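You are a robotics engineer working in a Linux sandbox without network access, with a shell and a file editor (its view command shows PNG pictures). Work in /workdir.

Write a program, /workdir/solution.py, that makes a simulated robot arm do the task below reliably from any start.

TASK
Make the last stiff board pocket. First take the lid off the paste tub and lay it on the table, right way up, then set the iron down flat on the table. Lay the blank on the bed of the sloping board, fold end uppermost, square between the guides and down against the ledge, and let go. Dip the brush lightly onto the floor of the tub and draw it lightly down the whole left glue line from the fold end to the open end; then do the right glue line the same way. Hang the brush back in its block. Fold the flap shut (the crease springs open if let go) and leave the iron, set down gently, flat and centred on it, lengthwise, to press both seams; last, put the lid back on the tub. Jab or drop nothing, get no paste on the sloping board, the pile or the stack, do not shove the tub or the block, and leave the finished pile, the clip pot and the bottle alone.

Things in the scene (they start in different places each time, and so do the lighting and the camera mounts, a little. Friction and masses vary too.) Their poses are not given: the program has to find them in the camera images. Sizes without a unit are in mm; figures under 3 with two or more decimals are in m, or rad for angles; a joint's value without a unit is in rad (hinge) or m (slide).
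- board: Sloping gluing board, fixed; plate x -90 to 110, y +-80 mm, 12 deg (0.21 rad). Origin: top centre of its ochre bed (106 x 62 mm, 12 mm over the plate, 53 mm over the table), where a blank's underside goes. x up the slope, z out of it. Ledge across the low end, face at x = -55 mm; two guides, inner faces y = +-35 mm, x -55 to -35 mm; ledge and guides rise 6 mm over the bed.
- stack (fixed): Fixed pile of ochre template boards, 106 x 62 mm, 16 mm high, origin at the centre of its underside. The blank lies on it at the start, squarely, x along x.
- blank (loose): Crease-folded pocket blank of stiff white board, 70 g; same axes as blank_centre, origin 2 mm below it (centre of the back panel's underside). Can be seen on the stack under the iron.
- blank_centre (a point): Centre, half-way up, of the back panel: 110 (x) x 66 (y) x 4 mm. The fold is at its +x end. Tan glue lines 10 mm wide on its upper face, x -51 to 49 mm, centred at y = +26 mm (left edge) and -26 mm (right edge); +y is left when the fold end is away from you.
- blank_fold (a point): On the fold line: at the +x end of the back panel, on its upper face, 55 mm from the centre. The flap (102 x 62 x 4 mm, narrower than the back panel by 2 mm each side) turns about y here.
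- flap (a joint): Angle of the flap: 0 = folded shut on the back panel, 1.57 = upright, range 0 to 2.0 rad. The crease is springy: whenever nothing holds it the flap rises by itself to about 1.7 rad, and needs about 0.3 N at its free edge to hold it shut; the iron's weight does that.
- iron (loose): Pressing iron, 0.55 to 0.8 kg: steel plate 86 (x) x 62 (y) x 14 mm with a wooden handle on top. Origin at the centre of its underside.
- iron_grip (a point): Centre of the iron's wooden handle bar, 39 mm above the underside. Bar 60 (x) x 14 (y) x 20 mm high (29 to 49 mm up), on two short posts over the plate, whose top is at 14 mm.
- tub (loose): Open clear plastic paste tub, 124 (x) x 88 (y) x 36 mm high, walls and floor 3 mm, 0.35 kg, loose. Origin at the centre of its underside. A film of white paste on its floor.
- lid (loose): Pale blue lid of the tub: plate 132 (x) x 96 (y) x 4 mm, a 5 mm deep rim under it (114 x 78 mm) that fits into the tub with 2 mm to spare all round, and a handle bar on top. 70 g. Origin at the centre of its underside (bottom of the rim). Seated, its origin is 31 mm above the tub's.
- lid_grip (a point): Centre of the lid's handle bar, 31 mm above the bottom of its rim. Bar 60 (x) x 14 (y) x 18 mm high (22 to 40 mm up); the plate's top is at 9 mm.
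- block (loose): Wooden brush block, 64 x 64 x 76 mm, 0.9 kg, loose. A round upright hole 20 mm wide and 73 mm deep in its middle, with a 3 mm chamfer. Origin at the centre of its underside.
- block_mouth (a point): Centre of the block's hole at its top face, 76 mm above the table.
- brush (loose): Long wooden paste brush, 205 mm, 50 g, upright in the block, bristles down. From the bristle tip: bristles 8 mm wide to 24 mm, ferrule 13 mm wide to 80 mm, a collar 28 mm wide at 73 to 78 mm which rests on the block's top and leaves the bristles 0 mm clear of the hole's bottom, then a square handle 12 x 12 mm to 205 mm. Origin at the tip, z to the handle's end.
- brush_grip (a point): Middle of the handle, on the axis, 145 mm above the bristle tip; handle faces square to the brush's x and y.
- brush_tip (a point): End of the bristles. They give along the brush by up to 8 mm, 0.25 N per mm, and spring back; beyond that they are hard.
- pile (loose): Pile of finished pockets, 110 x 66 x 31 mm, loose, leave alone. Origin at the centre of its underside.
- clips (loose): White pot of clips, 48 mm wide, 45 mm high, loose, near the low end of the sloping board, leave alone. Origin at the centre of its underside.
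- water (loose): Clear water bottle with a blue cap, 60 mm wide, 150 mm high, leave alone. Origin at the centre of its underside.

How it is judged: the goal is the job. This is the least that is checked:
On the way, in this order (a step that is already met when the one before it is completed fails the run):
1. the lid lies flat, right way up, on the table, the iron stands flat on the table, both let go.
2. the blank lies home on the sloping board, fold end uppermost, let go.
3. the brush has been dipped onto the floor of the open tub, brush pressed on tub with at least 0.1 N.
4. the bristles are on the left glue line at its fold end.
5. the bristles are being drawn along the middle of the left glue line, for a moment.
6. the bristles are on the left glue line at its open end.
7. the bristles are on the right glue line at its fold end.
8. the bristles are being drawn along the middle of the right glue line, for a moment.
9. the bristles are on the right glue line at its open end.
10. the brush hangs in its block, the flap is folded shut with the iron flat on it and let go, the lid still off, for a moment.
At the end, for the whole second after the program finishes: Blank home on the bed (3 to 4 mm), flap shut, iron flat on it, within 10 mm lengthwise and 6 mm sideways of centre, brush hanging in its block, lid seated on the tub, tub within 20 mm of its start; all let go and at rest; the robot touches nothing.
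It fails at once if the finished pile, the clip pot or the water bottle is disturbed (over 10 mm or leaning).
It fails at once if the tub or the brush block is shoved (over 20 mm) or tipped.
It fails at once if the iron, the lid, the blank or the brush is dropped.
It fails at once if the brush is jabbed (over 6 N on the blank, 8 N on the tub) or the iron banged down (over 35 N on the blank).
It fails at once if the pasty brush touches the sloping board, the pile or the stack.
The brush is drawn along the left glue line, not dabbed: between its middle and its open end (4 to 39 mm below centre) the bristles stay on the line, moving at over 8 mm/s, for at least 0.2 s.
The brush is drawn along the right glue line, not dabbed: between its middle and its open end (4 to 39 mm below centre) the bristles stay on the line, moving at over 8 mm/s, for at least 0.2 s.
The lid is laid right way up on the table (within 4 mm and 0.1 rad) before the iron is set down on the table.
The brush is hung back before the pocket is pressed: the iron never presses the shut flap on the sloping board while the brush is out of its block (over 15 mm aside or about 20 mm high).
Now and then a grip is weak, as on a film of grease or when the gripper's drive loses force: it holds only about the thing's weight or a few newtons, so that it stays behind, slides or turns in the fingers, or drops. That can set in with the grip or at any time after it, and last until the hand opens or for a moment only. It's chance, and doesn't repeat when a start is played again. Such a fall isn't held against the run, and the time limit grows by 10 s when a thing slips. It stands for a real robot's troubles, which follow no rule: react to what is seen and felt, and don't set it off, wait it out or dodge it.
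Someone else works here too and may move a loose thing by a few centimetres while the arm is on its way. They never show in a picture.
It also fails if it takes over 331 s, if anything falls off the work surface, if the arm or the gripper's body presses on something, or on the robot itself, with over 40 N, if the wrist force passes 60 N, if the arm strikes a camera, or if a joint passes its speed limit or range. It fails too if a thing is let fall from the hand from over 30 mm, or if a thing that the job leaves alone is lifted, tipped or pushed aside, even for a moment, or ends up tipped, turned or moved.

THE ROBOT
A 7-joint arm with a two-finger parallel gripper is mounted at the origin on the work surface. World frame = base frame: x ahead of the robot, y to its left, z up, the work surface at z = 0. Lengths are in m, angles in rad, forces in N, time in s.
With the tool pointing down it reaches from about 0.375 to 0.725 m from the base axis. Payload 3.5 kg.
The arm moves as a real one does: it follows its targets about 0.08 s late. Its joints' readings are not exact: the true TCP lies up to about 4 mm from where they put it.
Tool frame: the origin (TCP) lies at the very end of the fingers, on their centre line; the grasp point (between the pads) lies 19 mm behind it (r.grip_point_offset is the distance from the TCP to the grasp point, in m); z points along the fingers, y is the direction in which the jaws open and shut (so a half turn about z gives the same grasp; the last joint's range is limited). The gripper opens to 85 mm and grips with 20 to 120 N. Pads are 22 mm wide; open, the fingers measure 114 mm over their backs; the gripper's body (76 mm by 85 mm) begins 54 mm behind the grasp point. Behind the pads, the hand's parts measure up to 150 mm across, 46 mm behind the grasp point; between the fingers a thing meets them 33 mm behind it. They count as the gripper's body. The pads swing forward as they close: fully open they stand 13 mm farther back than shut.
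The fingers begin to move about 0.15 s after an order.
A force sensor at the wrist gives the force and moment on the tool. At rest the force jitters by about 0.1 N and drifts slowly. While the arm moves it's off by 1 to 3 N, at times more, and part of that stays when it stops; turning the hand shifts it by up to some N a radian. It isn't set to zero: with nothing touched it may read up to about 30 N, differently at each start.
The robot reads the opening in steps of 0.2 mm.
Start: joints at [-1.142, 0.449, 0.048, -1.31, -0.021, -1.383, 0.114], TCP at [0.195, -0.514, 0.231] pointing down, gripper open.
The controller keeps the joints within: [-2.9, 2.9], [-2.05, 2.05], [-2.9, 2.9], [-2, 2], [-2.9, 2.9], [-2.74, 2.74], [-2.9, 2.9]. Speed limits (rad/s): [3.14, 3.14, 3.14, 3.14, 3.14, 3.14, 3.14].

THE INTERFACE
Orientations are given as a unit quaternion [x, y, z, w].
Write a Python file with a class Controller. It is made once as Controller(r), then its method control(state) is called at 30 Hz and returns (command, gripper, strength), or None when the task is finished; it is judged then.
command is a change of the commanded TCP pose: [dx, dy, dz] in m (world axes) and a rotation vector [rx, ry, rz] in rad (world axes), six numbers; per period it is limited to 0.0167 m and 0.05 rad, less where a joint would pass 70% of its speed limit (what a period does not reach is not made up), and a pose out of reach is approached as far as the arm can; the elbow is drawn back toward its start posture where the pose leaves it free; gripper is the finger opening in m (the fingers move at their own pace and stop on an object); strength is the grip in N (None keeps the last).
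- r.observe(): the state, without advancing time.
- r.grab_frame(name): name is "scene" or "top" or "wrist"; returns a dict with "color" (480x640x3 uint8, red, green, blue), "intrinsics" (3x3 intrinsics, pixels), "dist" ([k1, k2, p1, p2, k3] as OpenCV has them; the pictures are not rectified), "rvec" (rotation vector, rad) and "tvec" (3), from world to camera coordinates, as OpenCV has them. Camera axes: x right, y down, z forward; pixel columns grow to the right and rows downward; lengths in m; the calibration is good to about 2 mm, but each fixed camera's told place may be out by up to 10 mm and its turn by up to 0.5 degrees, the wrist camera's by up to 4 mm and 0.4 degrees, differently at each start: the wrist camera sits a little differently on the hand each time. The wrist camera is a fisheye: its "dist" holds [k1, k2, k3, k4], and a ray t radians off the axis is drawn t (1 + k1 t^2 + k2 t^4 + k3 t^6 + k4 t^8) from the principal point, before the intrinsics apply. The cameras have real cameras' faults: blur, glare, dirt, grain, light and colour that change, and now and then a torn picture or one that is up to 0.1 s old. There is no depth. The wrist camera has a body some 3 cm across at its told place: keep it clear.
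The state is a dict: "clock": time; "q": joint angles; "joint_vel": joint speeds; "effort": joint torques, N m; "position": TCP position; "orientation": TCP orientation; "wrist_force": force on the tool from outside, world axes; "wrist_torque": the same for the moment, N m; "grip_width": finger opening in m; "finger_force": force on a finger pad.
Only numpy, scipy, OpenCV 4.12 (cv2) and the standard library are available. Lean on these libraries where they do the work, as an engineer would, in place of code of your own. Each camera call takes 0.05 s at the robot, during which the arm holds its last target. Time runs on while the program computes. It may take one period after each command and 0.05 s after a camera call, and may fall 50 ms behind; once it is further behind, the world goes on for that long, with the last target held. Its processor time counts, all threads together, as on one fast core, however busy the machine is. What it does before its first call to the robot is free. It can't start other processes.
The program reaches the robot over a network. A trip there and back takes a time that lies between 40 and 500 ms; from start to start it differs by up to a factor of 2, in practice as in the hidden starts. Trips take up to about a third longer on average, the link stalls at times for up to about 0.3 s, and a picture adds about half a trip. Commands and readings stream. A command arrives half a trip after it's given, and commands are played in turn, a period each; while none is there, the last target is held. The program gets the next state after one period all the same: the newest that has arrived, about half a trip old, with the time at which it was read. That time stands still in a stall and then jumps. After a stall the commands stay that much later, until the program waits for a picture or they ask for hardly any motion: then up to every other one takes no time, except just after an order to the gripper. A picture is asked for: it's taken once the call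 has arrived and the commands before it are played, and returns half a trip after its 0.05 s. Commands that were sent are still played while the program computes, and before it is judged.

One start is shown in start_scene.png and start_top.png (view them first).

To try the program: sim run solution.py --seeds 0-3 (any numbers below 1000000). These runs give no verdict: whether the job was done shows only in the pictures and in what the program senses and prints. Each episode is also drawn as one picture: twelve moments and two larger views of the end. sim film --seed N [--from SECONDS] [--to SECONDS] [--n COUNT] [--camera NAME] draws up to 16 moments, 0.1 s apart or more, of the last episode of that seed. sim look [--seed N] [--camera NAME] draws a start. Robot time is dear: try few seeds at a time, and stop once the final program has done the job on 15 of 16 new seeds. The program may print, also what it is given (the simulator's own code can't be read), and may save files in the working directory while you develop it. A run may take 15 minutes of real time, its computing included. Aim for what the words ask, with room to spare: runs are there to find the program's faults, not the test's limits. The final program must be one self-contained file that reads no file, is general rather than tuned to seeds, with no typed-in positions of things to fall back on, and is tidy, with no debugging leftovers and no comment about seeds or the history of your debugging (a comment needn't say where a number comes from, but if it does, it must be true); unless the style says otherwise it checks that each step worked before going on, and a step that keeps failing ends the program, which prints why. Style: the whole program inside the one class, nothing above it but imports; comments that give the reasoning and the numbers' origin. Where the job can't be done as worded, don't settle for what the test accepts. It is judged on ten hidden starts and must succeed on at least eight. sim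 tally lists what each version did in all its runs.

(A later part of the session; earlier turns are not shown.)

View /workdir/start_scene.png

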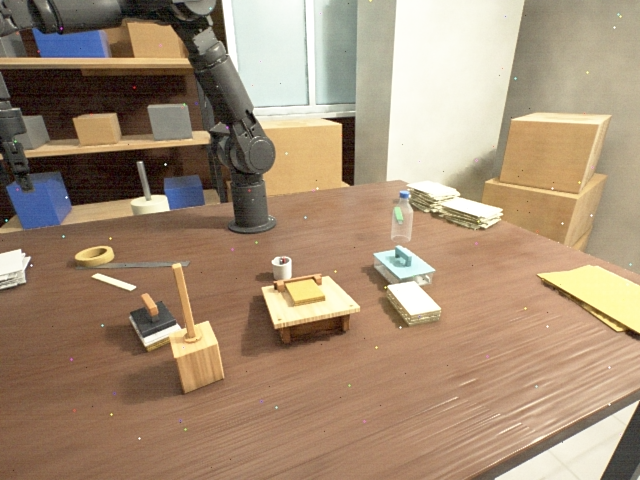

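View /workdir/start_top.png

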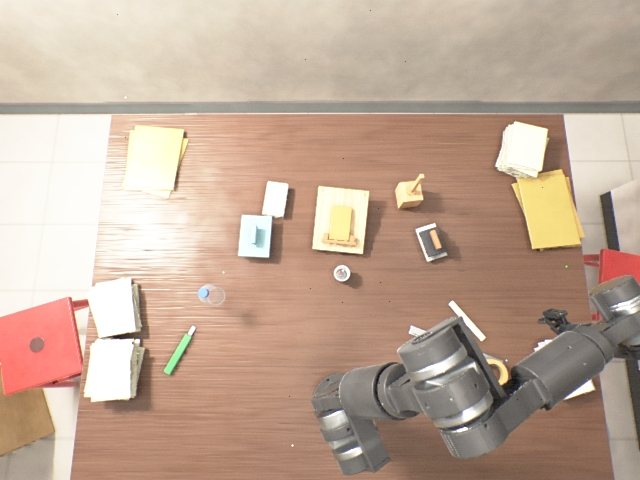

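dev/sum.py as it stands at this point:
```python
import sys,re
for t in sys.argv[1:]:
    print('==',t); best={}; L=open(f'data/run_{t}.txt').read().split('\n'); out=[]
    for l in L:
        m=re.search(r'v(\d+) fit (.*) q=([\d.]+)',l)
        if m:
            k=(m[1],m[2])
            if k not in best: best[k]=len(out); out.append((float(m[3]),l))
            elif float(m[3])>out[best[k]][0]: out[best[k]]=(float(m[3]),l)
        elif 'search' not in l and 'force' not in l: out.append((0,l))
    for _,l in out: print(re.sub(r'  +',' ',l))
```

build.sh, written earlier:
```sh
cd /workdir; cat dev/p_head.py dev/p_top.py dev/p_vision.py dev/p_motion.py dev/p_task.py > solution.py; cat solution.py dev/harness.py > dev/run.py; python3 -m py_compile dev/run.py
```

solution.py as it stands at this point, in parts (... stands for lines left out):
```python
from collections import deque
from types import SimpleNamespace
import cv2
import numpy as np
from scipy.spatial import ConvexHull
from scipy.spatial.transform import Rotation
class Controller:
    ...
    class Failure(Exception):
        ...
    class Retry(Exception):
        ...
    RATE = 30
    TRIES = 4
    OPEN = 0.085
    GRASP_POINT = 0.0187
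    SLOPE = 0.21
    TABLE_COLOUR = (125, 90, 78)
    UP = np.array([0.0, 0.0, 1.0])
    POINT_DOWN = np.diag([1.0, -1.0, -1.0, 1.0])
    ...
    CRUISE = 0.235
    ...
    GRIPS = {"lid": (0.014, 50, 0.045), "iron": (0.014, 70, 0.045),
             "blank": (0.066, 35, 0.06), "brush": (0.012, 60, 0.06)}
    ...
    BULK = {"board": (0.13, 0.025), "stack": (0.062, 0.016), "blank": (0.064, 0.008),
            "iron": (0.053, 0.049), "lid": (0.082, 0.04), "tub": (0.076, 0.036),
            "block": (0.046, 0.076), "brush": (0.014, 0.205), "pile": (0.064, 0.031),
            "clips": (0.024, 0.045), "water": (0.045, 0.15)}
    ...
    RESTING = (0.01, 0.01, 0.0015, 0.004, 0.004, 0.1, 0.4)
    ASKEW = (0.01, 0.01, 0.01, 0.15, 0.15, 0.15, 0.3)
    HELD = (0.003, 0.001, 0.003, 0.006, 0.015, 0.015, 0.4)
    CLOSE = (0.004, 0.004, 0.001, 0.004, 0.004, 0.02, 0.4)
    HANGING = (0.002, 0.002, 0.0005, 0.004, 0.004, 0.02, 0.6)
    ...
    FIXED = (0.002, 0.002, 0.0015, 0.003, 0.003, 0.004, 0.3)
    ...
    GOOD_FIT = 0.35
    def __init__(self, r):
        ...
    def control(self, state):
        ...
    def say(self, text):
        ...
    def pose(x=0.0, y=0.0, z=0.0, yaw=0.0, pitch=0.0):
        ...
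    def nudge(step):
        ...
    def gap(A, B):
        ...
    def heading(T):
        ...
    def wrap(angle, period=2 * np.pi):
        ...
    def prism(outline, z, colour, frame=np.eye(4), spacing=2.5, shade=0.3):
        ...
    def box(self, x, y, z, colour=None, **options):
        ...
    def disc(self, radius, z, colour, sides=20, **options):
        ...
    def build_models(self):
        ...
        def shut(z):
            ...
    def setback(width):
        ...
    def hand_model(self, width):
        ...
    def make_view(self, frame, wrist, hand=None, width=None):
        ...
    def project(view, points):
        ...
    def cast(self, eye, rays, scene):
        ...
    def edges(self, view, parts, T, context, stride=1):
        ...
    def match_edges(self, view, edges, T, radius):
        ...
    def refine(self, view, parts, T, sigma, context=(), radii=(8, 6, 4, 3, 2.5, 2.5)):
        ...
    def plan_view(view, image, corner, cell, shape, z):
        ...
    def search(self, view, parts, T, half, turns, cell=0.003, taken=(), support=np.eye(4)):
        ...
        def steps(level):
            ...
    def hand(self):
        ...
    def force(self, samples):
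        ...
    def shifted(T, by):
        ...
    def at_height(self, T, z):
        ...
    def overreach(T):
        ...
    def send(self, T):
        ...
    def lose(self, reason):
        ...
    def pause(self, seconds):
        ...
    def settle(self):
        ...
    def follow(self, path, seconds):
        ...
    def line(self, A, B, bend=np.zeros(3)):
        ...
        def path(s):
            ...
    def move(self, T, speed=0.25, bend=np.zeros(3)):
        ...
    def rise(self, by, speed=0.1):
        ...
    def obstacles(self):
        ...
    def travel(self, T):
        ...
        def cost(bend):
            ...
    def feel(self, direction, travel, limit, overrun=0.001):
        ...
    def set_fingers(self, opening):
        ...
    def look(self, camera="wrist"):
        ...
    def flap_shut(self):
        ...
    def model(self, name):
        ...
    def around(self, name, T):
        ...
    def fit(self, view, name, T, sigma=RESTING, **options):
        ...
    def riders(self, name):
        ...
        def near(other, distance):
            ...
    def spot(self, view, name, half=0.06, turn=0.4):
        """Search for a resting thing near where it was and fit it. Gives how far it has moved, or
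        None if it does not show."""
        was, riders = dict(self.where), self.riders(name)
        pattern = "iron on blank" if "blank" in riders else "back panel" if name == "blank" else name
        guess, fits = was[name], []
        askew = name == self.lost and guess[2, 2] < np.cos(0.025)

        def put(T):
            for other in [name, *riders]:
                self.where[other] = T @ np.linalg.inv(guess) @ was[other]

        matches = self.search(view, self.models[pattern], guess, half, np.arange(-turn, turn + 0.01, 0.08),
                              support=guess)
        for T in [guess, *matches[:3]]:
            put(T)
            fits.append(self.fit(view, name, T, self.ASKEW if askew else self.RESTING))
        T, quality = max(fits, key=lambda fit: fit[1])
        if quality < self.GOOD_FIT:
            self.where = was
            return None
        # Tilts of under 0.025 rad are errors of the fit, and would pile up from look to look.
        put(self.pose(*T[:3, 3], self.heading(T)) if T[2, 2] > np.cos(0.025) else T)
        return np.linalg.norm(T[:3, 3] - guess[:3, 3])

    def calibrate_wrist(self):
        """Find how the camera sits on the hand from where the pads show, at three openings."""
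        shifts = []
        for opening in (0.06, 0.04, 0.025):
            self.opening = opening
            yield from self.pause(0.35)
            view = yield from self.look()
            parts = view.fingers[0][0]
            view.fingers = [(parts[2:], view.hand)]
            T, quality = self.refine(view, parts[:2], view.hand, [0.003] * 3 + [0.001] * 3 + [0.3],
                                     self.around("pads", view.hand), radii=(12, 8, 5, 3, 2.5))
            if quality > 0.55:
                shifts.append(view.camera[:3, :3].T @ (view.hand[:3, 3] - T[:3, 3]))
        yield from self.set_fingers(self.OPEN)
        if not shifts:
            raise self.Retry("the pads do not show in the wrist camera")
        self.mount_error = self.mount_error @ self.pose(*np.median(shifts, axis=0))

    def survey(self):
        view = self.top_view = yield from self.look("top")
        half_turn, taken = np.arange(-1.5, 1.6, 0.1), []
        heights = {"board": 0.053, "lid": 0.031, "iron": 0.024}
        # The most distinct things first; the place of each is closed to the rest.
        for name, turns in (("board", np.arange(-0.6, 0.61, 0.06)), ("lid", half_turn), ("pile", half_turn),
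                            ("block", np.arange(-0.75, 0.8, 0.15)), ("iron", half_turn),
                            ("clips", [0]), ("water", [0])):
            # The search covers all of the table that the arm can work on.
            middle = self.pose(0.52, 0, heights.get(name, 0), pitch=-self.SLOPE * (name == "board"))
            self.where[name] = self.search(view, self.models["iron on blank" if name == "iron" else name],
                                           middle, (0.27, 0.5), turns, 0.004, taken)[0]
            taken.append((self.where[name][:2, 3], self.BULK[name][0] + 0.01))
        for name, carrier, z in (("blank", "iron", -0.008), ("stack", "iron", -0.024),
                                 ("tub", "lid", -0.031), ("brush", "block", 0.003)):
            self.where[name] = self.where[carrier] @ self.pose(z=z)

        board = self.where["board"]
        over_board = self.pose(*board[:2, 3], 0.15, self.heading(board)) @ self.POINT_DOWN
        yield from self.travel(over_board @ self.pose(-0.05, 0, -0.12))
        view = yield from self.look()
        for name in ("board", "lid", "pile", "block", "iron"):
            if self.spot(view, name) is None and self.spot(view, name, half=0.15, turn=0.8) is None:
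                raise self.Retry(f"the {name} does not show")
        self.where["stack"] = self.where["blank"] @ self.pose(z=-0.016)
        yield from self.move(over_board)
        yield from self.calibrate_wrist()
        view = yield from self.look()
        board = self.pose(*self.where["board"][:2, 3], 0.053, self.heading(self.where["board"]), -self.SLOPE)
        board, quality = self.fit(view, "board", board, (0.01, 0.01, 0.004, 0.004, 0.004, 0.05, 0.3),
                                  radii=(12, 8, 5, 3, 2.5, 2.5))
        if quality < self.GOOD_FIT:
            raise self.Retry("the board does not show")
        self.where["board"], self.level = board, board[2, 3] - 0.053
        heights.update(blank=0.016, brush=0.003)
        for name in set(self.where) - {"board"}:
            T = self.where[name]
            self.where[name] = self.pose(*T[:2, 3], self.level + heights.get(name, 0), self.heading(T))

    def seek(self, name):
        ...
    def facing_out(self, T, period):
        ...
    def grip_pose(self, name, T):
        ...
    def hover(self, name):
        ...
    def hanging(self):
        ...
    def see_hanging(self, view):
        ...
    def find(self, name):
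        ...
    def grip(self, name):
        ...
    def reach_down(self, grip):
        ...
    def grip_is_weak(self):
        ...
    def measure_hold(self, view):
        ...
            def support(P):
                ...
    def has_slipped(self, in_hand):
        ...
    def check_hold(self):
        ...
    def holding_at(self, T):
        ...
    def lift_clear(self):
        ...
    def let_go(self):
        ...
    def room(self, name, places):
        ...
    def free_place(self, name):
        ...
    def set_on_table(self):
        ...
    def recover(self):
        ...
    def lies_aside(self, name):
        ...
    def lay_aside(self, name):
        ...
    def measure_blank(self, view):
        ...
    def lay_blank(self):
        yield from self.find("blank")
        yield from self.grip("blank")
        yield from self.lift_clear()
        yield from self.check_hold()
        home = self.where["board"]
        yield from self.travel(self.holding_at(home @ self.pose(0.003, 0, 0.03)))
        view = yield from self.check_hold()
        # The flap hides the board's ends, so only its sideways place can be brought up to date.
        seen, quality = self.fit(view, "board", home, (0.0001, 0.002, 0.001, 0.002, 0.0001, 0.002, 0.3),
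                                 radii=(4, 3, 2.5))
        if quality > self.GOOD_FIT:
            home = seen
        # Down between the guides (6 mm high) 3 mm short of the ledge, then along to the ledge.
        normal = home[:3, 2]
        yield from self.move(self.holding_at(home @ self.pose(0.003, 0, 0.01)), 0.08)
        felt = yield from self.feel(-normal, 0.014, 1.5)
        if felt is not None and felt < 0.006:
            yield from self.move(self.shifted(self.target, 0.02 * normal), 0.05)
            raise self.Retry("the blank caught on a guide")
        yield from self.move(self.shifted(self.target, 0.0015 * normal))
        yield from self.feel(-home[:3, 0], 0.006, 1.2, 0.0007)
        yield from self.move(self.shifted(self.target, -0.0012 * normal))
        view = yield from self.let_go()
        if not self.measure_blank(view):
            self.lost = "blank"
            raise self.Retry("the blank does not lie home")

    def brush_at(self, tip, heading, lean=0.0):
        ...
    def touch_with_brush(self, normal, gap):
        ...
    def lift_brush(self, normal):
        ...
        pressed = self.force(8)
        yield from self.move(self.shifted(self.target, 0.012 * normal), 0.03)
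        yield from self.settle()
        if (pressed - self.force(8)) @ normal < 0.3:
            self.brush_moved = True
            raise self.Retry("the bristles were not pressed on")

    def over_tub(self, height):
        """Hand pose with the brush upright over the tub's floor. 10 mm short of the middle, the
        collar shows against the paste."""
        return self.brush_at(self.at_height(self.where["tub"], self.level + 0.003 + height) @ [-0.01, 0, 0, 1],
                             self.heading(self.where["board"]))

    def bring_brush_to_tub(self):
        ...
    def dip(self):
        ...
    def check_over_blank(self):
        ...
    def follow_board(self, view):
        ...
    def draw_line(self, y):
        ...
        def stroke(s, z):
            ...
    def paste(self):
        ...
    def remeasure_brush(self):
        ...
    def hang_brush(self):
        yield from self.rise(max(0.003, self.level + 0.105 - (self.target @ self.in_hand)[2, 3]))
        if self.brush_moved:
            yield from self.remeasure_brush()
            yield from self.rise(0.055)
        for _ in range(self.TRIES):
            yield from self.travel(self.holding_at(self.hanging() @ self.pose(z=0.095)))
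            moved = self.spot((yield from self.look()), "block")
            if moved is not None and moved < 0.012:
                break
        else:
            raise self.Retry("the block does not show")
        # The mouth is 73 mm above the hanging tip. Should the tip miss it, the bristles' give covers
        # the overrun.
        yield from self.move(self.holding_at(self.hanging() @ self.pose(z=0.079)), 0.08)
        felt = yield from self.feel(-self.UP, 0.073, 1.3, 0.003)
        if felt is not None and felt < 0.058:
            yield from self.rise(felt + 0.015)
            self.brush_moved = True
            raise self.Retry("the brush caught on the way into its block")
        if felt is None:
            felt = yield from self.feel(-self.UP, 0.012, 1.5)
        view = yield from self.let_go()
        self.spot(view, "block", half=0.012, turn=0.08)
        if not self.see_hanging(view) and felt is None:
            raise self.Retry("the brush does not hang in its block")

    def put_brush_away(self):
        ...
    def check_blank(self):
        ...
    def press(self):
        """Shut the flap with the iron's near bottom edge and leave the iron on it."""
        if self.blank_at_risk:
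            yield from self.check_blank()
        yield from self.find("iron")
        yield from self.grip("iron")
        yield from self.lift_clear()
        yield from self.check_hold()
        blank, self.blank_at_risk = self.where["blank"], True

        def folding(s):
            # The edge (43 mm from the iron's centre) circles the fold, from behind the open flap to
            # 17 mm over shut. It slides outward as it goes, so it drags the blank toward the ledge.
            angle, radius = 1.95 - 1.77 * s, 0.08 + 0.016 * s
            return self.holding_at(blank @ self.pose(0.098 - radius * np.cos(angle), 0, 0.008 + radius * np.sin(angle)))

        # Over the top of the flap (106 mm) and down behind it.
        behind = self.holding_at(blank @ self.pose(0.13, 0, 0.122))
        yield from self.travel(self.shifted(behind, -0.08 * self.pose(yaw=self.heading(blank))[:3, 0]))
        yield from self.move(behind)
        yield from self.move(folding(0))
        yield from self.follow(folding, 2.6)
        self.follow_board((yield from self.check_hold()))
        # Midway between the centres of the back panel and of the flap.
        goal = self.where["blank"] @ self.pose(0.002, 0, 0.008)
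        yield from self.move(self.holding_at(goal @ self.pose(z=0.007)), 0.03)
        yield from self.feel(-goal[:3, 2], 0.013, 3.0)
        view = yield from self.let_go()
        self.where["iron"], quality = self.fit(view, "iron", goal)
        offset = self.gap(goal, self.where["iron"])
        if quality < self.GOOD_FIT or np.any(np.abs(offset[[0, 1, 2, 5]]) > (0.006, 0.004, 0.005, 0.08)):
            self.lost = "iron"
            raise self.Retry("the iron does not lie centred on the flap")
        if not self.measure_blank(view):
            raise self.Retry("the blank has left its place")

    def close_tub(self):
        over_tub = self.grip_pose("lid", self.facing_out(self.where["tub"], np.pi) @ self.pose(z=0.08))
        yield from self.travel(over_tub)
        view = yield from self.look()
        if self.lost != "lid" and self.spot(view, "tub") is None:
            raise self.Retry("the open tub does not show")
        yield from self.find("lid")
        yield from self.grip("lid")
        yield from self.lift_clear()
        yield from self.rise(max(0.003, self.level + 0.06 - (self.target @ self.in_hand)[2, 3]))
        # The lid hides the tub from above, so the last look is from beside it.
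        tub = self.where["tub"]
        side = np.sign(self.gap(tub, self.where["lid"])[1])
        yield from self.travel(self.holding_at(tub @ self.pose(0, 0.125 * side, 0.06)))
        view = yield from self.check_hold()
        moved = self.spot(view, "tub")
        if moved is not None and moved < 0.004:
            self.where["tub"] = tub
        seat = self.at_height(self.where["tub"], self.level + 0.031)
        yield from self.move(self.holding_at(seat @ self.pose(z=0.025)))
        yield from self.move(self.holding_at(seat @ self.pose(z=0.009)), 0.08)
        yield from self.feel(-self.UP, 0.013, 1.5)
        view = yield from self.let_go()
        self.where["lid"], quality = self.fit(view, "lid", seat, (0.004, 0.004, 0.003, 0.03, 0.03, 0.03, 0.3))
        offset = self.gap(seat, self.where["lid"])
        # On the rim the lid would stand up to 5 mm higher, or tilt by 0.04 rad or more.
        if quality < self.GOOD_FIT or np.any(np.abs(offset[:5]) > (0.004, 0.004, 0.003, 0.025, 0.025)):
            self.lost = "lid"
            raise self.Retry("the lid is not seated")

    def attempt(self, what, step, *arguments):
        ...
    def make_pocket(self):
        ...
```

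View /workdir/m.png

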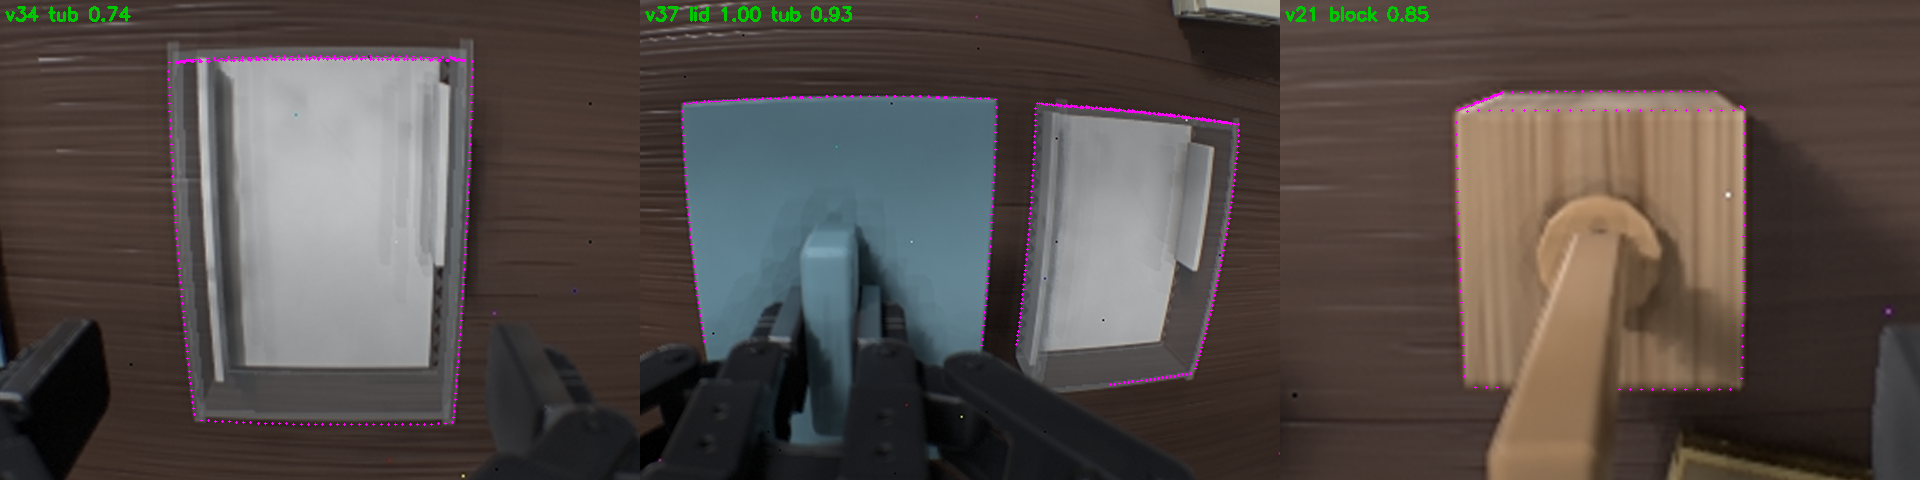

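```bash
cd /workdir && cat dev/ed.py && cat > /tmp/e.py <<'E'
exec(open('dev/ed.py').read())
sub(Ta,'''    def over_tub(self, height):''','''    def see_tub(self, view, doubt):
        """Find the open tub; gives whether it shows. It shows less sharply than its lid did, so a
        shift of less than doubt is put down to the fit."""
        was = self.where["tub"]
        if self.spot(view, "tub") is None and self.spot(view, "tub", half=0.11) is None:
            return False
        # The fit may have taken the paste's far edge for the wall's, which is about 5 mm further on.
        fits = [self.fit(view, "tub", self.where["tub"] @ self.pose(x), radii=(4, 3, 2.5)) for x in (0, 0.005)]
        T = max(fits, key=lambda fit: fit[1])[0]
        moved = np.linalg.norm(self.gap(was, T)[:2]) > doubt
        self.where["tub"] = self.pose(*T[:2, 3], self.level, self.heading(T)) if moved else was
        return True

    def over_tub(self, height):''')
sub(Ta,'''        view = yield from self.look()
        if self.spot(view, "tub") is None and self.spot(view, "tub", half=0.11) is None:
            raise self.Retry("the open tub does not show")
        yield from self.move(self.over_tub(0.05))''','''        if not self.see_tub((yield from self.look()), 0.009):
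            raise self.Retry("the open tub does not show")
        yield from self.move(self.over_tub(0.05))''')
between(Ta,'    def close_tub(self):','        view = yield from self.let_go()\n        self.where["lid"], quality','''    def close_tub(self):
        if self.lost != "lid":
            yield from self.travel(self.grip_pose("lid", self.where["tub"] @ self.pose(z=0.08)))
            if not self.see_tub((yield from self.look()), 0.001):
                raise self.Retry("the open tub does not show")
        yield from self.find("lid")
        yield from self.grip("lid")
        yield from self.lift_clear()
        yield from self.rise(max(0.003, self.level + 0.06 - (self.target @ self.in_hand)[2, 3]))
        # The lid hides the tub from above, so the last look is from beside it.
        side = np.sign(self.gap(self.where["tub"], self.where["lid"])[1])
        yield from self.travel(self.holding_at(self.where["tub"] @ self.pose(0, 0.125 * side, 0.06)))
        self.see_tub((yield from self.check_hold()), 0.005)
        middle = self.at_height(self.where["tub"], self.level + 0.031)
        yield from self.move(self.holding_at(middle @ self.pose(z=0.025)))
        # The rim has 2 mm to spare. If it lands on the tub's wall, 5 mm early, the places beside are tried.
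        for x, y in ((0, 0), (0.003, 0), (-0.003, 0), (0, 0.003), (0, -0.003)):
            seat = middle @ self.pose(x, y)
            yield from self.move(self.holding_at(seat @ self.pose(z=0.009)), 0.08)
            felt = yield from self.feel(-self.UP, 0.013, 1.5)
            if felt is None or felt > 0.007:
                break
            yield from self.rise(0.003)
        else:
            raise self.Retry("the lid does not go into the tub")
''')
E
python3 /tmp/e.py && sh dev/build.sh && grep -n "def close_tub" -A36 solution.py
cat > dev/t13.py <<'E'
exec(open('dev/vt.py').read())
rng=np.random.default_rng(0)
for tag in [2811,694,21103,4317,9668,5062,295,9521,5970,14188,7112]:
    d=load(str(tag)); ids=sorted({x['id'] for x in d['fit'] if x['name']=='tub'})[:3]
    ref=[x for x in d['fit'] if x['name']=='lid' and x['id']==7][0]['T']; s=''
    for i in ids:
        out=[]
        for k in range(3):
            v=mv(d['frame'][i]); R=c.pose(*ref[:2,3],c.level,c.heading(ref))
            a=rng.uniform(0,6.28); c.where['tub']=R@c.pose(*(0.03*(k>0)*np.array([np.cos(a),np.sin(a)])),0,rng.normal()*0.1*(k>0))
            t=time.time(); ok=c.see_tub(v,0.0); out.append((c.gap(R,c.where['tub'])[[0,1,5]]*1e3).round(1) if ok else None)
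        print(tag,i,*out,round(time.time()-t,2))
E
python3 dev/t13.py
```

```text
def sub(fn,*pairs):
    s=open(fn).read()
    for a,b in zip(pairs[::2],pairs[1::2]):
        assert s.count(a)==1,(s.count(a),a)
        s=s.replace(a,b)
    open(fn,'w').write(s)
def between(fn,a,b,new):
    s=open(fn).read(); i=s.index(a); j=s.index(b,i) if b else len(s); open(fn,'w').write(s[:i]+new+s[j:])
V,Mo,Ta,To=['dev/p_%s.py'%n for n in('vision','motion','task','top')]
1252:    def close_tub(self):
1253-        if self.lost != "lid":
1254-            yield from self.travel(self.grip_pose("lid", self.where["tub"] @ self.pose(z=0.08)))
1255-            if not self.see_tub((yield from self.look()), 0.001):
1256-                raise self.Retry("the open tub does not show")
1257-        yield from self.find("lid")
1258-        yield from self.grip("lid")
1259-        yield from self.lift_clear()
1260-        yield from self.rise(max(0.003, self.level + 0.06 - (self.target @ self.in_hand)[2, 3]))
1261-        # The lid hides the tub from above, so the last look is from beside it.
1262-        side = np.sign(self.gap(self.where["tub"], self.where["lid"])[1])
1263-        yield from self.travel(self.holding_at(self.where["tub"] @ self.pose(0, 0.125 * side, 0.06)))
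1264-        self.see_tub((yield from self.check_hold()), 0.005)
1265-        middle = self.at_height(self.where["tub"], self.level + 0.031)
1266-        yield from self.move(self.holding_at(middle @ self.pose(z=0.025)))
1267-        # The rim has 2 mm to spare. If it lands on the tub's wall, 5 mm early, the places beside are tried.
1268-        for x, y in ((0, 0), (0.003, 0), (-0.003, 0), (0, 0.003), (0, -0.003)):
1269-            seat = middle @ self.pose(x, y)
1270-            yield from self.move(self.holding_at(seat @ self.pose(z=0.009)), 0.08)
1271-            felt = yield from self.feel(-self.UP, 0.013, 1.5)
1272-            if felt is None or felt > 0.007:
1273-                break
1274-            yield from self.rise(0.003)
1275-        else:
1276-            raise self.Retry("the lid does not go into the tub")
1277-        view = yield from self.let_go()
1278-        self.where["lid"], quality = self.fit(view, "lid", seat, (0.004, 0.004, 0.003, 0.03, 0.03, 0.03, 0.3))
1279-        offset = self.gap(seat, self.where["lid"])
1280-        # On the rim the lid would stand up to 5 mm higher, or tilt by 0.04 rad or more.
1281-        if quality < self.GOOD_FIT or np.any(np.abs(offset[:5]) > (0.004, 0.004, 0.003, 0.025, 0.025)):
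1282-            self.lost = "lid"
1283-            raise self.Retry("the lid is not seated")
1284-
1285-    def attempt(self, what, step, *arguments):
1286-        for count in range(self.TRIES):
1287-            try:
1288-                if count:
2811 22 [-1.3  1.   0.6] [-1.3  1.   0.6] [-1.3  1.   0.5] 0.26
2811 34 [-0.1 -0.1  1.3] [-0.  -0.1  1.1] [-0.1 -0.1  1.1] 0.25
2811 37 [-1.6 -1.2  3.4] [-1.6 -1.2  3.4] [-1.6 -1.2  3.4] 0.27
694 22 [ 0.2 -0.  -1. ] [ 0.2 -0.  -1. ] [ 0.2 -0.  -1. ] 0.26
694 37 [-0.1 -0.5 -1.3] [-0.1 -0.5 -1.3] [-0.1 -0.5 -1.3] 0.24
694 40 [-1.9 -0.8 -1.3] [-1.9 -0.8 -1.3] [-1.9 -0.8 -1.3] 0.26
21103 22 [ -4.2  -3.1 -33. ] [-0.7  0.7 -1.7] [ -4.2  -3.1 -32.3] 0.28
21103 34 [-0.3 -0.2 -0.1] [-0.3 -0.2 -0.1] [-0.4 -0.2 -0. ] 0.26
21103 37 [-0.6 -0.3 -1.9] [-0.6 -0.3 -1.9] [-0.6 -0.3 -1.9] 0.27
4317 22 [ 0.4  1.2 -0.4] [ 0.4  1.2 -0.4] [-2.6 -2.3 -5.6] 0.26
4317 34 [-0.2 -0.2 -0.2] [-0.2 -0.2 -0.1] [-0.2 -0.2 -0.2] 0.23
4317 37 [1.8 0.9 0.5] [1.8 0.9 0.6] [1.8 0.9 0.6] 0.25
9668 22 [ 0.3  1.5 -2.9] [ 0.3  1.4 -2.9] [ 0.3  1.5 -3. ] 0.27
9668 34 [-0.1 -0.1 -1.2] [-0.1 -0.1 -1.2] [-0.1 -0.1 -1.2] 0.27
9668 37 [  1.8 -37.6   4.9] [  1.9 -47.6   6.5] [1.6 1.2 2.5] 0.28
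5062 22 [-1.6 -7.8 -0.6] [-1.   0.2 -1.4] [-1.   0.2 -1.4] 0.29
5062 34 [-0.3 -0.3 -0.2] [-0.3  0.9  0. ] [-0.3 -0.3 -0.2] 0.24
5062 37 [-1.1 -0.4  1.9] [-1.1 -0.4  1.9] [-1.1 -0.4  1.9] 0.27
295 28 [ 0.4  0.7 -0.4] [ 0.4  0.7 -0.4] [ 0.4  0.7 -0.4] 0.25
295 40 [-0.4 -0.3 -2.4] [-0.4 -0.3 -2.4] [-0.4 -0.3 -2.4] 0.22
295 43 [2.3 1.5 1.9] [2.3 1.4 1.9] [2.3 1.4 1.9] 0.3
9521 22 [1.1 1.3 0.5] [-2.5 -1.7  1.9] [-2.4 -1.7  1.4] 0.33
9521 34 [ 0.3 -0.3  1.4] [ 0.3 -0.3  1.4] [ 0.3 -0.3  1.4] 0.26
9521 37 [1.9 1.6 7.4] [1.9 1.6 7.3] [1.9 1.6 7.4] 0.27
5970 22 [ 0.   1.1 -0.3] [ 0.   1.1 -0.3] [ 0.   1.1 -0.3] 0.29
5970 34 [-0.9  0.  -2.3] [-0.9  0.  -2.3] [-0.9  0.  -2.3] 0.25
5970 37 [-1.3 -0.3 -0.9] [-1.3 -0.3 -0.9] [-1.2 -0.2 -0.9] 0.27
14188 22 [-0.4 -0.1 -0.5] [-0.4 -0.1 -0.5] [-0.4 -0.2 -0.6] 0.26
14188 34 [-0.4 -0.3 -0.8] [-0.4 -0.3 -0.8] [-0.4 -0.3 -0.8] 0.27
14188 37 [1.2 0.5 3.2] [2.4 0.5 2.8] [2.4 0.5 2.9] 0.29
7112 22 [-0.7  1.2 -1.6] [-0.6  1.2 -1.1] [-0.6  1.1 -1.3] 0.24
7112 34 [-0.4 -0.1  0.5] [-0.5 -0.1 -0.1] [-0.4 -0.1  0.5] 0.25
7112 37 [-1.6 -0.9 -1.9] [-1.6 -0.9 -1.9] [-1.6 -0.9 -1.9] 0.26
```

```bash
cd /workdir && cat > dev/t14.py <<'E'
exec(open('dev/vt.py').read())
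ims=[]
for tag,i in [(9668,37),(5062,22),(21103,22)]:
    d=load(str(tag)); ref=[x for x in d['fit'] if x['name']=='lid' and x['id']==7][0]['T']
    f=d['frame'][i]; v=mv(f); R=c.pose(*ref[:2,3],c.level,c.heading(ref)); c.where['tub']=R
    ms=c.search(v,M['tub'],R,0.06,np.arange(-.4,.41,.08),support=R); fs=[]
    for T in [R,*ms[:3]]:
        P,q=c.fit(v,'tub',T); n=len(c.edges(v,M['tub'],P,c.around('tub',P)).local); fs.append((q,P))
        print(tag,(c.gap(R,T)*1e3).round(1)[[0,1,5]],(c.gap(R,P)*1e3).round(1)[[0,1,5]],round(q,2),n)
    P=max(fs,key=lambda x:x[0])[1]
    ims.append(overlay(v,[(M['tub'],P,c.around('tub',P))],f['color'],pad=60))
mont(ims)
E
python3 dev/t14.py
```

View /workdir/m.png

```text
9668 [ 0.  0. -0.] [1.7 0.9 2.4] 0.88 263
9668 [0. 3. 0.] [1.7 0.9 2.5] 0.87 263
9668 [  21.  -45. -160.] [  21.4  -44.4 -242.9] 0.39 198
9668 [ -0. -39. -80.] [  1.8 -37.6   4.7] 0.91 158
5062 [ 0. -0. -0.] [-5.  -5.3 -3.6] 0.54 145
5062 [ 0. -0.  0.] [-5.  -5.3 -3.6] 0.54 145
5062 [  0.  -3. -80.] [-5.  -5.3 -4.3] 0.54 145
5062 [-6. -3. 80.] [-5.  -5.5 -1.6] 0.54 145
21103 [0. 0. 0.] [ -3.9  -3.2 -40.1] 0.57 142
21103 [-3.  0.  0.] [ -3.8  -3.2 -41.3] 0.56 142
21103 [-3.  0. 80.] [ -3.9  -3.2 -37.7] 0.58 142
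21103 [  0.   0. -80.] [ -3.9  -3.2 -40.1] 0.58 142
```

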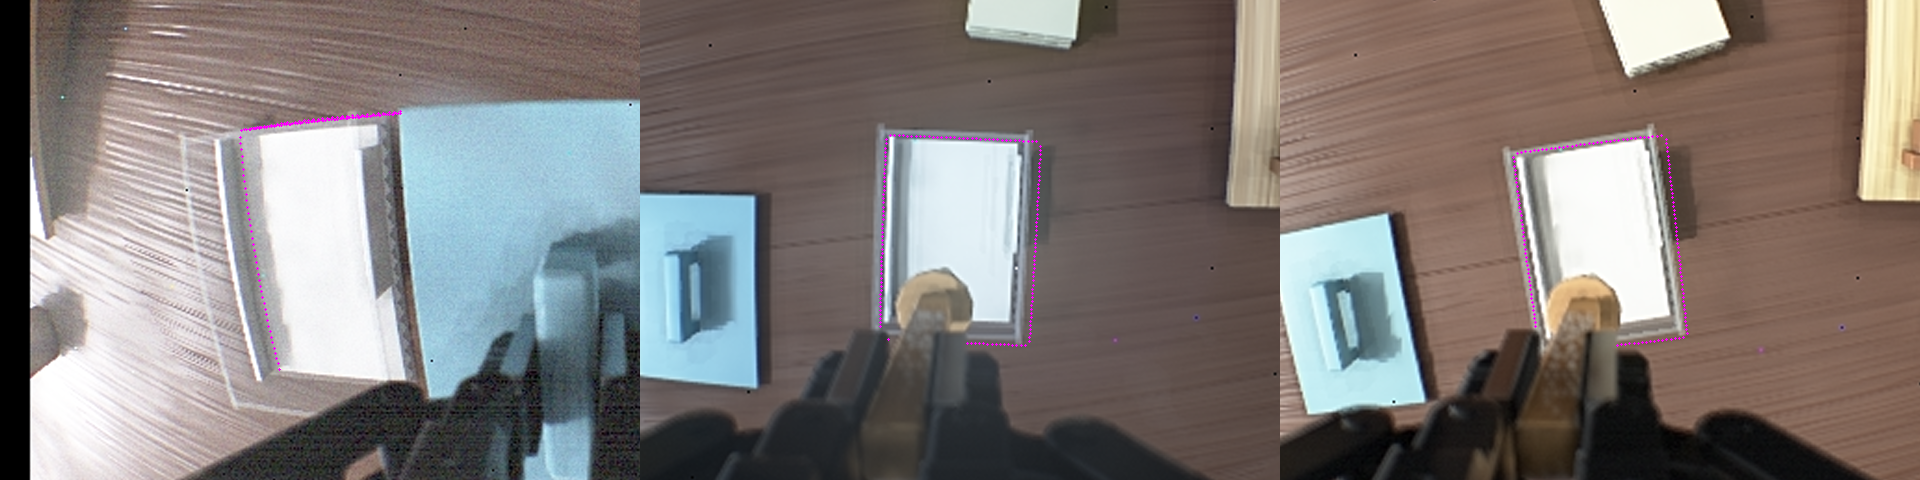

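```bash
cd /workdir && cat > /tmp/e.py <<'E'
exec(open('dev/ed.py').read())
import glob
def subany(a,b):
    for f in glob.glob('dev/p_*.py'):
        if a in open(f).read(): return sub(f,a,b)
    raise Exception(a)
subany('''        T, quality = max(fits, key=lambda fit: fit[1])
        if quality < self.GOOD_FIT:
            self.where = was''','''        # Things seldom move, so a fit elsewhere must be clearly better than one in the old place.
        T, quality = max(fits, key=lambda fit: fit[1] * (
            1 if np.linalg.norm(fit[0][:3, 3] - guess[:3, 3]) < 0.012 else 0.85))
        if quality < self.GOOD_FIT:
            self.where = was''')
subany('self.look()), 0.009)','self.look()), 0.012)')
subany('''        if self.lost != "lid":
            yield from self.travel(self.grip_pose("lid", self.where["tub"] @ self.pose(z=0.08)))
            if not self.see_tub((yield from self.look()), 0.001):
                raise self.Retry("the open tub does not show")
''','''        if self.lost == "lid":
            yield from self.lay_aside("lid")
        yield from self.travel(self.grip_pose("lid", self.where["tub"] @ self.pose(z=0.08)))
        if not self.see_tub((yield from self.look()), 0.001):
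            raise self.Retry("the open tub does not show")
''')
subany('''        yield from self.move(behind)
''','''        yield from self.move(behind)
        yield from self.check_hold()
''')
E
python3 /tmp/e.py && cat >> dev/ed.py <<'E'
import glob
def subany(*pairs):
    for a,b in zip(pairs[::2],pairs[1::2]):
        fs=[f for f in glob.glob('dev/p_*.py') if a in open(f).read()]
        assert len(fs)==1,(fs,a)
        sub(fs[0],a,b)
E
sh dev/build.sh; python3 dev/t13.py | grep -E "^(9668|5062)"; for t in 9521 5970 14188; do python3 dev/sum.py $t | grep -E "fit iron|feel|stroke|>>|brush|force" | cut -c1-200; done
```

```text
9668 22 [ 0.3  1.5 -2.9] [ 0.3  1.4 -2.9] [ 0.3  1.5 -3. ] 0.24
9668 34 [-0.1 -0.1 -1.2] [-0.1 -0.1 -1.2] [-0.1 -0.1 -1.2] 0.21
9668 37 [1.6 1.2 2.4] [  1.9 -47.6   6.5] [1.6 1.2 2.5] 0.24
5062 22 [-1.6 -7.8 -0.6] [-1.   0.2 -1.4] [-1.   0.2 -1.4] 0.24
5062 34 [-0.3 -0.3 -0.2] [-0.3  0.9  0. ] [-0.3 -0.3 -0.2] 0.22
5062 37 [-1.1 -0.4  1.9] [-1.1 -0.4  1.9] [-1.1 -0.4  1.9] 0.26
 5.3 v1 fit iron q=1.00 [499.9 293.6 24. 14.4 0.1 -0. ] d=[ 2.4 2.3 -0. -0.5 0.9 -48.1]
 12.1 >> done: find the things
 30.8 feel lid travel=13.0 felt=7.23 lag=0.52 took 5.4
 33.1 >> done: lay the lid on the table
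 40.0 v11 fit iron q=0.73 [496.6 294.7 21.4 14.6 -0.1 -0.2] d=[ -0. -1.1 -0. -2.8 -1. -76.4]
 41.9 v12 fit iron q=0.65 [496.8 294.6 22. 14.5 -0.1 -0.2] d=[ 0.2 -0.2 0.5 -2.6 -2.1 -2.5]
 49.5 v13 fit iron q=0.69 [495.4 440.3 26.7 14.7 -0.5 -0.2] d=[ 0.1 0.1 -1. -2.9 -8.2 2. ]
 54.5 feel iron travel=13.0 felt=6.17 lag=0.52 took 4.6
 56.9 v14 fit iron q=0.69 [494.7 440.2 -2.8 14.7 -0.1 -0.1] d=[-0.3 0.3 -0.9 -1.7 -0.4 0.2]
 56.9 >> done: set the iron on the table
 65.9 feel None travel=6.0 felt=None lag=0.53 took 3.2
 81.0 feel blank travel=14.0 felt=8.32 lag=0.53 took 5.7
 85.9 feel blank travel=6.0 felt=3.86 lag=0.53 took 4.8
 88.1 >> done: lay the blank on the bed
 91.8 v20 fit brush q=0.69 [ 646.2 -199.2 0.4 -9.3 0. -0. ] d=[ 0.2 0.7 -0. -0. 0.1 -4.2]
 102.3 v23 fit held brush q=0.97 [ 448.2 -275.1 50.6 5.7 -0. 0. ] d=[ 0.2 -0.5 0. 0. 0. 0. ]
 108.0 feel brush travel=16.0 felt=10.02 lag=0.51 took 5.0
 114.9 v24 fit held brush q=0.97 [536.5 -15.4 77.5 5.7 -8.5 0. ] d=[ 0.2 -0.7 -0. 0.1 0.1 0. ]
 120.1 feel brush travel=14.0 felt=7.14 lag=0.51 took 4.2
 123.8 stroke Fn [0.49 0.73 0.81 1.2 0.66 0.59 0.45 0.56] y [26. 26.03 26.01 25.97 25.98 26.02 26.11 26.18] z [2.12 1.47 0.92 0.58 0.62 1.35 2. 1.9 ]
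 127.9 v25 fit held brush q=0.97 [539.7 -14.3 77.8 5.7 -8.6 0. ] d=[ 0.3 -0.4 -0. 0. 0. -0. ]
 133.0 feel brush travel=14.0 felt=7.44 lag=0.51 took 4.0
 136.6 stroke Fn [1.04 1.19 1.21 1.04 0.79 0.62 0.55 0.66] y [-26.03 -26.01 -25.91 -26. -26.02 -25.82 -25.97 -26.21] z [ 1.06 0.69 -0.53 -0.23 1.17 1.56 2.16 1.11]
 140.7 v26 fit held brush q=0.96 [539.8 -13.6 77.7 5.8 -8.6 -0. ] d=[ 0.3 -0.2 -0. 0. 0.1 -0. ]
 140.7 >> done: paste both lines
 158.7 feel brush travel=73.0 felt=None lag=0.51 took 13.7
 162.6 feel brush travel=12.0 felt=5.03 lag=0.51 took 3.8
 165.1 v28 fit brush q=0.79 [ 646. -199.2 0.2 -9.2 0. 0. ] d=[ 0.2 0.6 -0. 0.1 0.1 -4.9]
 165.1 >> done: hang up the brush
 170.5 v29 fit iron q=0.66 [494.6 440.3 -3. 14.7 -0. -0.1] d=[-0.1 0.1 -0.2 -2.1 -0.7 -0.7]
 172.5 v30 fit iron q=0.61 [494.8 440.2 -2.8 14.6 -0. -0.1] d=[ 0.2 -0.1 0.2 -1.8 -0.2 -1.3]
 176.1 v31 fit iron q=0.69 [494.2 440.6 27.1 14.8 -0.2 -0.2] d=[ 0.3 0.2 -0.3 -3.3 -4.3 1.4]
 185.6 v32 fit iron q=0.88 [555.3 -12.3 78.7 5.5 -11.9 0.1] d=[ 0.5 -0.2 2.1 0.1 3.1 -1.4]
 191.1 feel iron travel=13.0 felt=6.86 lag=0.52 took 5.0
 193.6 v33 fit iron q=0.75 [556.5 -12.3 59.2 5.6 -12.2 -0.1] d=[ 0. 0.3 0.4 -2.1 -2.2 0.8]
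 193.6 >> done: press the pocket
 217.8 feel lid travel=13.0 felt=8.47 lag=0.55 took 6.4
 220.2 >> done: close the tub
 221.7 >> the pocket is made
 5.5 v1 fit iron q=0.79 [ 476.8 -245.9 22.7 12.2 0.1 -0.1] d=[-2.7 2.7 -1.3 -1.1 1.3 12.4]
 12.7 >> done: find the things
 31.8 feel lid travel=13.0 felt=7.37 lag=0.58 took 5.8
 34.3 >> done: lay the lid on the table
 40.6 v11 fit iron q=0.77 [ 481.4 -251.4 21.2 11.4 0.1 -0.1] d=[ 0.3 -0.4 0.8 -1.5 2.5 -12.7]
 42.7 v12 fit iron q=0.77 [ 481.6 -251.7 21. 11.6 0.1 -0. ] d=[ 0.2 -0.3 -0.1 -0.7 1.2 2.5]
 49.8 v13 fit iron q=0.74 [ 540.1 -380.1 27. 11.5 0.4 -0.2] d=[ 0.2 -0. 0.5 -2.9 7.5 0.1]
 55.5 feel iron travel=13.0 felt=6.43 lag=0.57 took 5.1
 57.9 v14 fit iron q=0.78 [ 540.4 -379.5 -2.9 11.4 -0. -0. ] d=[ 0.4 0.4 -0.1 -0.1 0.3 -1.1]
 57.9 >> done: set the iron on the table
 67.4 feel None travel=6.0 felt=None lag=0.59 took 3.7
 83.9 feel blank travel=14.0 felt=9.28 lag=0.59 took 7.8
 87.8 feel blank travel=6.0 felt=2.2 lag=0.59 took 3.8
 90.1 >> done: lay the blank on the bed
 93.9 v20 fit brush q=0.97 [ 645. -205.5 -1. -16.8 0. 0. ] d=[ 0.7 0.1 -0. 0.4 0.5 -2.9]
 107.3 v23 fit held brush q=0.94 [474.6 257.3 49.1 -8.7 0. -0.1] d=[ 0.6 -0.4 -0. 0. 0.1 -0. ]
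 114.1 feel brush travel=16.0 felt=10.61 lag=0.58 took 6.0
 121.1 v24 fit held brush q=0.96 [541.8 -13.6 77.8 -8.6 -8.6 0. ] d=[ 0.2 0.1 0. -0. 0. 0. ]
 127.2 feel brush travel=14.0 felt=7.34 lag=0.59 took 5.1
 130.9 stroke Fn [0.7 0.76 1.12 0.83 0.61 0.91 1.07 0.52] y [25.95 26.01 25.43 26.08 26.26 26.2 26.1 26.09] z [ 1.65 1.53 -0.38 0.97 1.42 1.35 1.21 1.31]
 135.2 v25 fit held brush q=0.96 [541.9 -13.3 77. -8.6 -8.6 0. ] d=[ 0. -0.2 0. 0. 0. 0. ]
 141.3 feel brush travel=14.0 felt=8.11 lag=0.62 took 5.1
 145.0 stroke Fn [1. 1. 1.33 1.04 0.69 0.89 0.67 0.71] y [-26.04 -25.99 -26.36 -25.98 -25.82 -25.86 -25.89 -25.87] z [ 0.33 0.16 -1.42 -0.16 0.71 0.75 0.77 1.06]
 149.3 v26 fit held brush q=0.96 [542. -13.1 76.7 -8.5 -8.6 0. ] d=[ 0.1 -0.4 0. 0. 0. 0. ]
 149.3 >> done: paste both lines
 170.8 feel brush travel=73.0 felt=None lag=0.63 took 16.8
 175.7 feel brush travel=12.0 felt=5.42 lag=0.63 took 4.9
 178.2 v28 fit brush q=0.64 [ 644.1 -204.4 -1.5 -16.8 -0. -0. ] d=[-0.1 0.8 -0. -0.3 -0.2 -4.2]
 178.2 >> done: hang up the brush
 182.0 v29 fit iron q=0.86 [ 540.1 -379.6 -3.2 11.3 0. -0.1] d=[-0.2 0. -0.3 -0.9 0.6 -0.7]
 184.0 v30 fit iron q=0.78 [ 540.1 -379.8 -3.5 11.4 0.1 0. ] d=[-0.1 -0.2 -0.4 0.5 2.3 1.8]
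 187.8 v31 fit iron q=0.84 [ 539.5 -379.8 27.1 11.5 0.7 -0.2] d=[-0.4 -0.1 0.3 -2.9 11.3 3.5]
 196.5 v32 fit iron q=0.68 [554.9 -14.7 74.5 -8.9 -11. 0.1] d=[-0.6 -0.1 0.1 0.2 17. -8. ]
 202.2 feel iron travel=13.0 felt=6.39 lag=0.58 took 5.0
 204.6 v33 fit iron q=0.77 [557. -15.3 58.4 -8.6 -11.8 -0.1] d=[-0.7 0.2 1.6 -1.7 3.1 -2.7]
 204.6 >> done: press the pocket
 228.7 feel lid travel=13.0 felt=9.16 lag=0.54 took 6.5
 231.1 >> done: close the tub
 232.7 >> the pocket is made
 5.4 v1 fit iron q=0.94 [467.4 291.4 23.5 -15.1 -0. -0. ] d=[12.2 -1. -0.5 -0.1 -0.7 36.8]
 11.7 >> done: find the things
 29.7 feel lid travel=13.0 felt=7.75 lag=0.43 took 4.6
 32.0 >> done: lay the lid on the table
 38.5 v11 fit iron q=0.72 [468.3 294.3 22.4 -14.2 0. -0.2] d=[ 3.1 0. 0.5 -2.6 0.5 15. ]
 40.4 v12 fit iron q=0.65 [468.9 294.1 22.7 -13.9 0.2 -0.1] d=[ 0.7 -0. 0.3 -2.5 3. 5.1]
 47.6 v13 fit iron q=0.51 [509.7 430.5 24.2 -14.5 0.3 -0.2] d=[-0.9 -0.1 -4.1 -4.9 6. -5.3]
 52.3 feel iron travel=13.0 felt=5.97 lag=0.43 took 4.0
 54.6 v14 fit iron q=0.52 [509.4 430.3 -1.7 -14.2 0.1 -0. ] d=[-0.8 0. -0.4 -0.9 2.4 0.9]
 54.6 >> done: set the iron on the table
 63.2 feel None travel=6.0 felt=None lag=0.48 took 2.9
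 77.6 feel blank travel=14.0 felt=9.05 lag=0.42 took 5.6
 81.2 feel blank travel=6.0 felt=3.1 lag=0.42 took 3.5
 83.3 >> done: lay the blank on the bed
 87.0 v20 fit brush q=0.85 [ 635.1 -233. 0.8 7.3 0.1 -0. ] d=[ 1.3 1.1 -0. -0.5 1. -1.4]
 96.8 v23 fit held brush q=0.97 [ 495. -269.8 51.3 -11.6 -0. -0. ] d=[-0.3 -1.7 -0. 0.1 -0. -0. ]
 102.0 feel brush travel=16.0 felt=10.46 lag=0.42 took 4.3
 108.8 v24 fit held brush q=0.97 [514.4 1.7 77.1 -11.5 -8.5 -0.1] d=[-0.7 -1.8 0. 0.1 -0. -0. ]
 114.4 feel brush travel=14.0 felt=8.43 lag=0.44 took 4.5
 118.0 stroke Fn [1.09 1.2 1.17 1.43 1.17 0.94 1.32 1.24] y [25.99 26.02 25.88 25.38 25.97 26.24 26.25 26.26] z [ 0.76 0.19 -0.39 -1.16 -0.35 0.13 0.26 0.53]
 121.9 v25 fit held brush q=0.97 [514.5 0.9 77.9 -11.6 -8.6 0. ] d=[-0.8 -1.8 0. 0.1 -0. -0. ]
 126.6 feel brush travel=14.0 felt=8.36 lag=0.44 took 3.7
 130.3 stroke Fn [1.1 0.92 1.08 0.89 0.76 0.89 0.79 0.68] y [-26.02 -26.55 -27. -25.65 -25.48 -25.7 -25.79 -25.81] z [-0.01 -0.62 -1.34 0.26 0.45 0.29 0.37 0.58]
 134.1 v26 fit held brush q=0.97 [514.6 2.2 77.7 -11.4 -8.6 0. ] d=[-0.7 -1.7 0. 0.1 -0. -0. ]
 134.1 >> done: paste both lines
 150.8 feel brush travel=73.0 felt=None lag=0.44 took 11.9
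 154.5 feel brush travel=12.0 felt=5.43 lag=0.44 took 3.6
 156.9 v28 fit brush q=0.95 [ 633.5 -234.1 0.8 6.9 -0. 0.1] d=[-0.4 0.2 -0. 1.1 -0.4 -4.2]
 156.9 >> done: hang up the brush
 162.3 v29 fit iron q=0.54 [509. 430.7 -2.2 -14.2 0. -0. ] d=[-0.5 0.2 -0.6 -0.6 -0. 79.8]
 164.2 v30 fit iron q=0.51 [509.8 430.1 -1.7 -14. 0.2 -0.1] d=[ 0.9 -0.4 0.6 -1.8 4.2 4. ]
 167.8 v31 fit iron q=0.56 [508.6 430.5 29. -14.8 2.4 0. ] d=[ 1.8 -0.4 1. 0.3 -17.8 -10.7]
 177.5 v32 fit iron q=0.84 [529.2 0.1 77.1 -11.5 -10.9 -0. ] d=[ 0.5 -0.6 1.1 1.3 18.4 0.5]
 182.1 feel iron travel=13.0 felt=5.89 lag=0.44 took 3.9
 184.4 v33 fit iron q=0.81 [531.7 -0.4 60.2 -11.6 -11.8 -0.1] d=[ 0.3 -0.9 2.1 -1.3 2.4 -2.9]
 184.4 >> done: press the pocket
 207.3 feel lid travel=13.0 felt=9.6 lag=0.46 took 5.7
 209.7 >> done: close the tub
 211.1 >> the pocket is made
```

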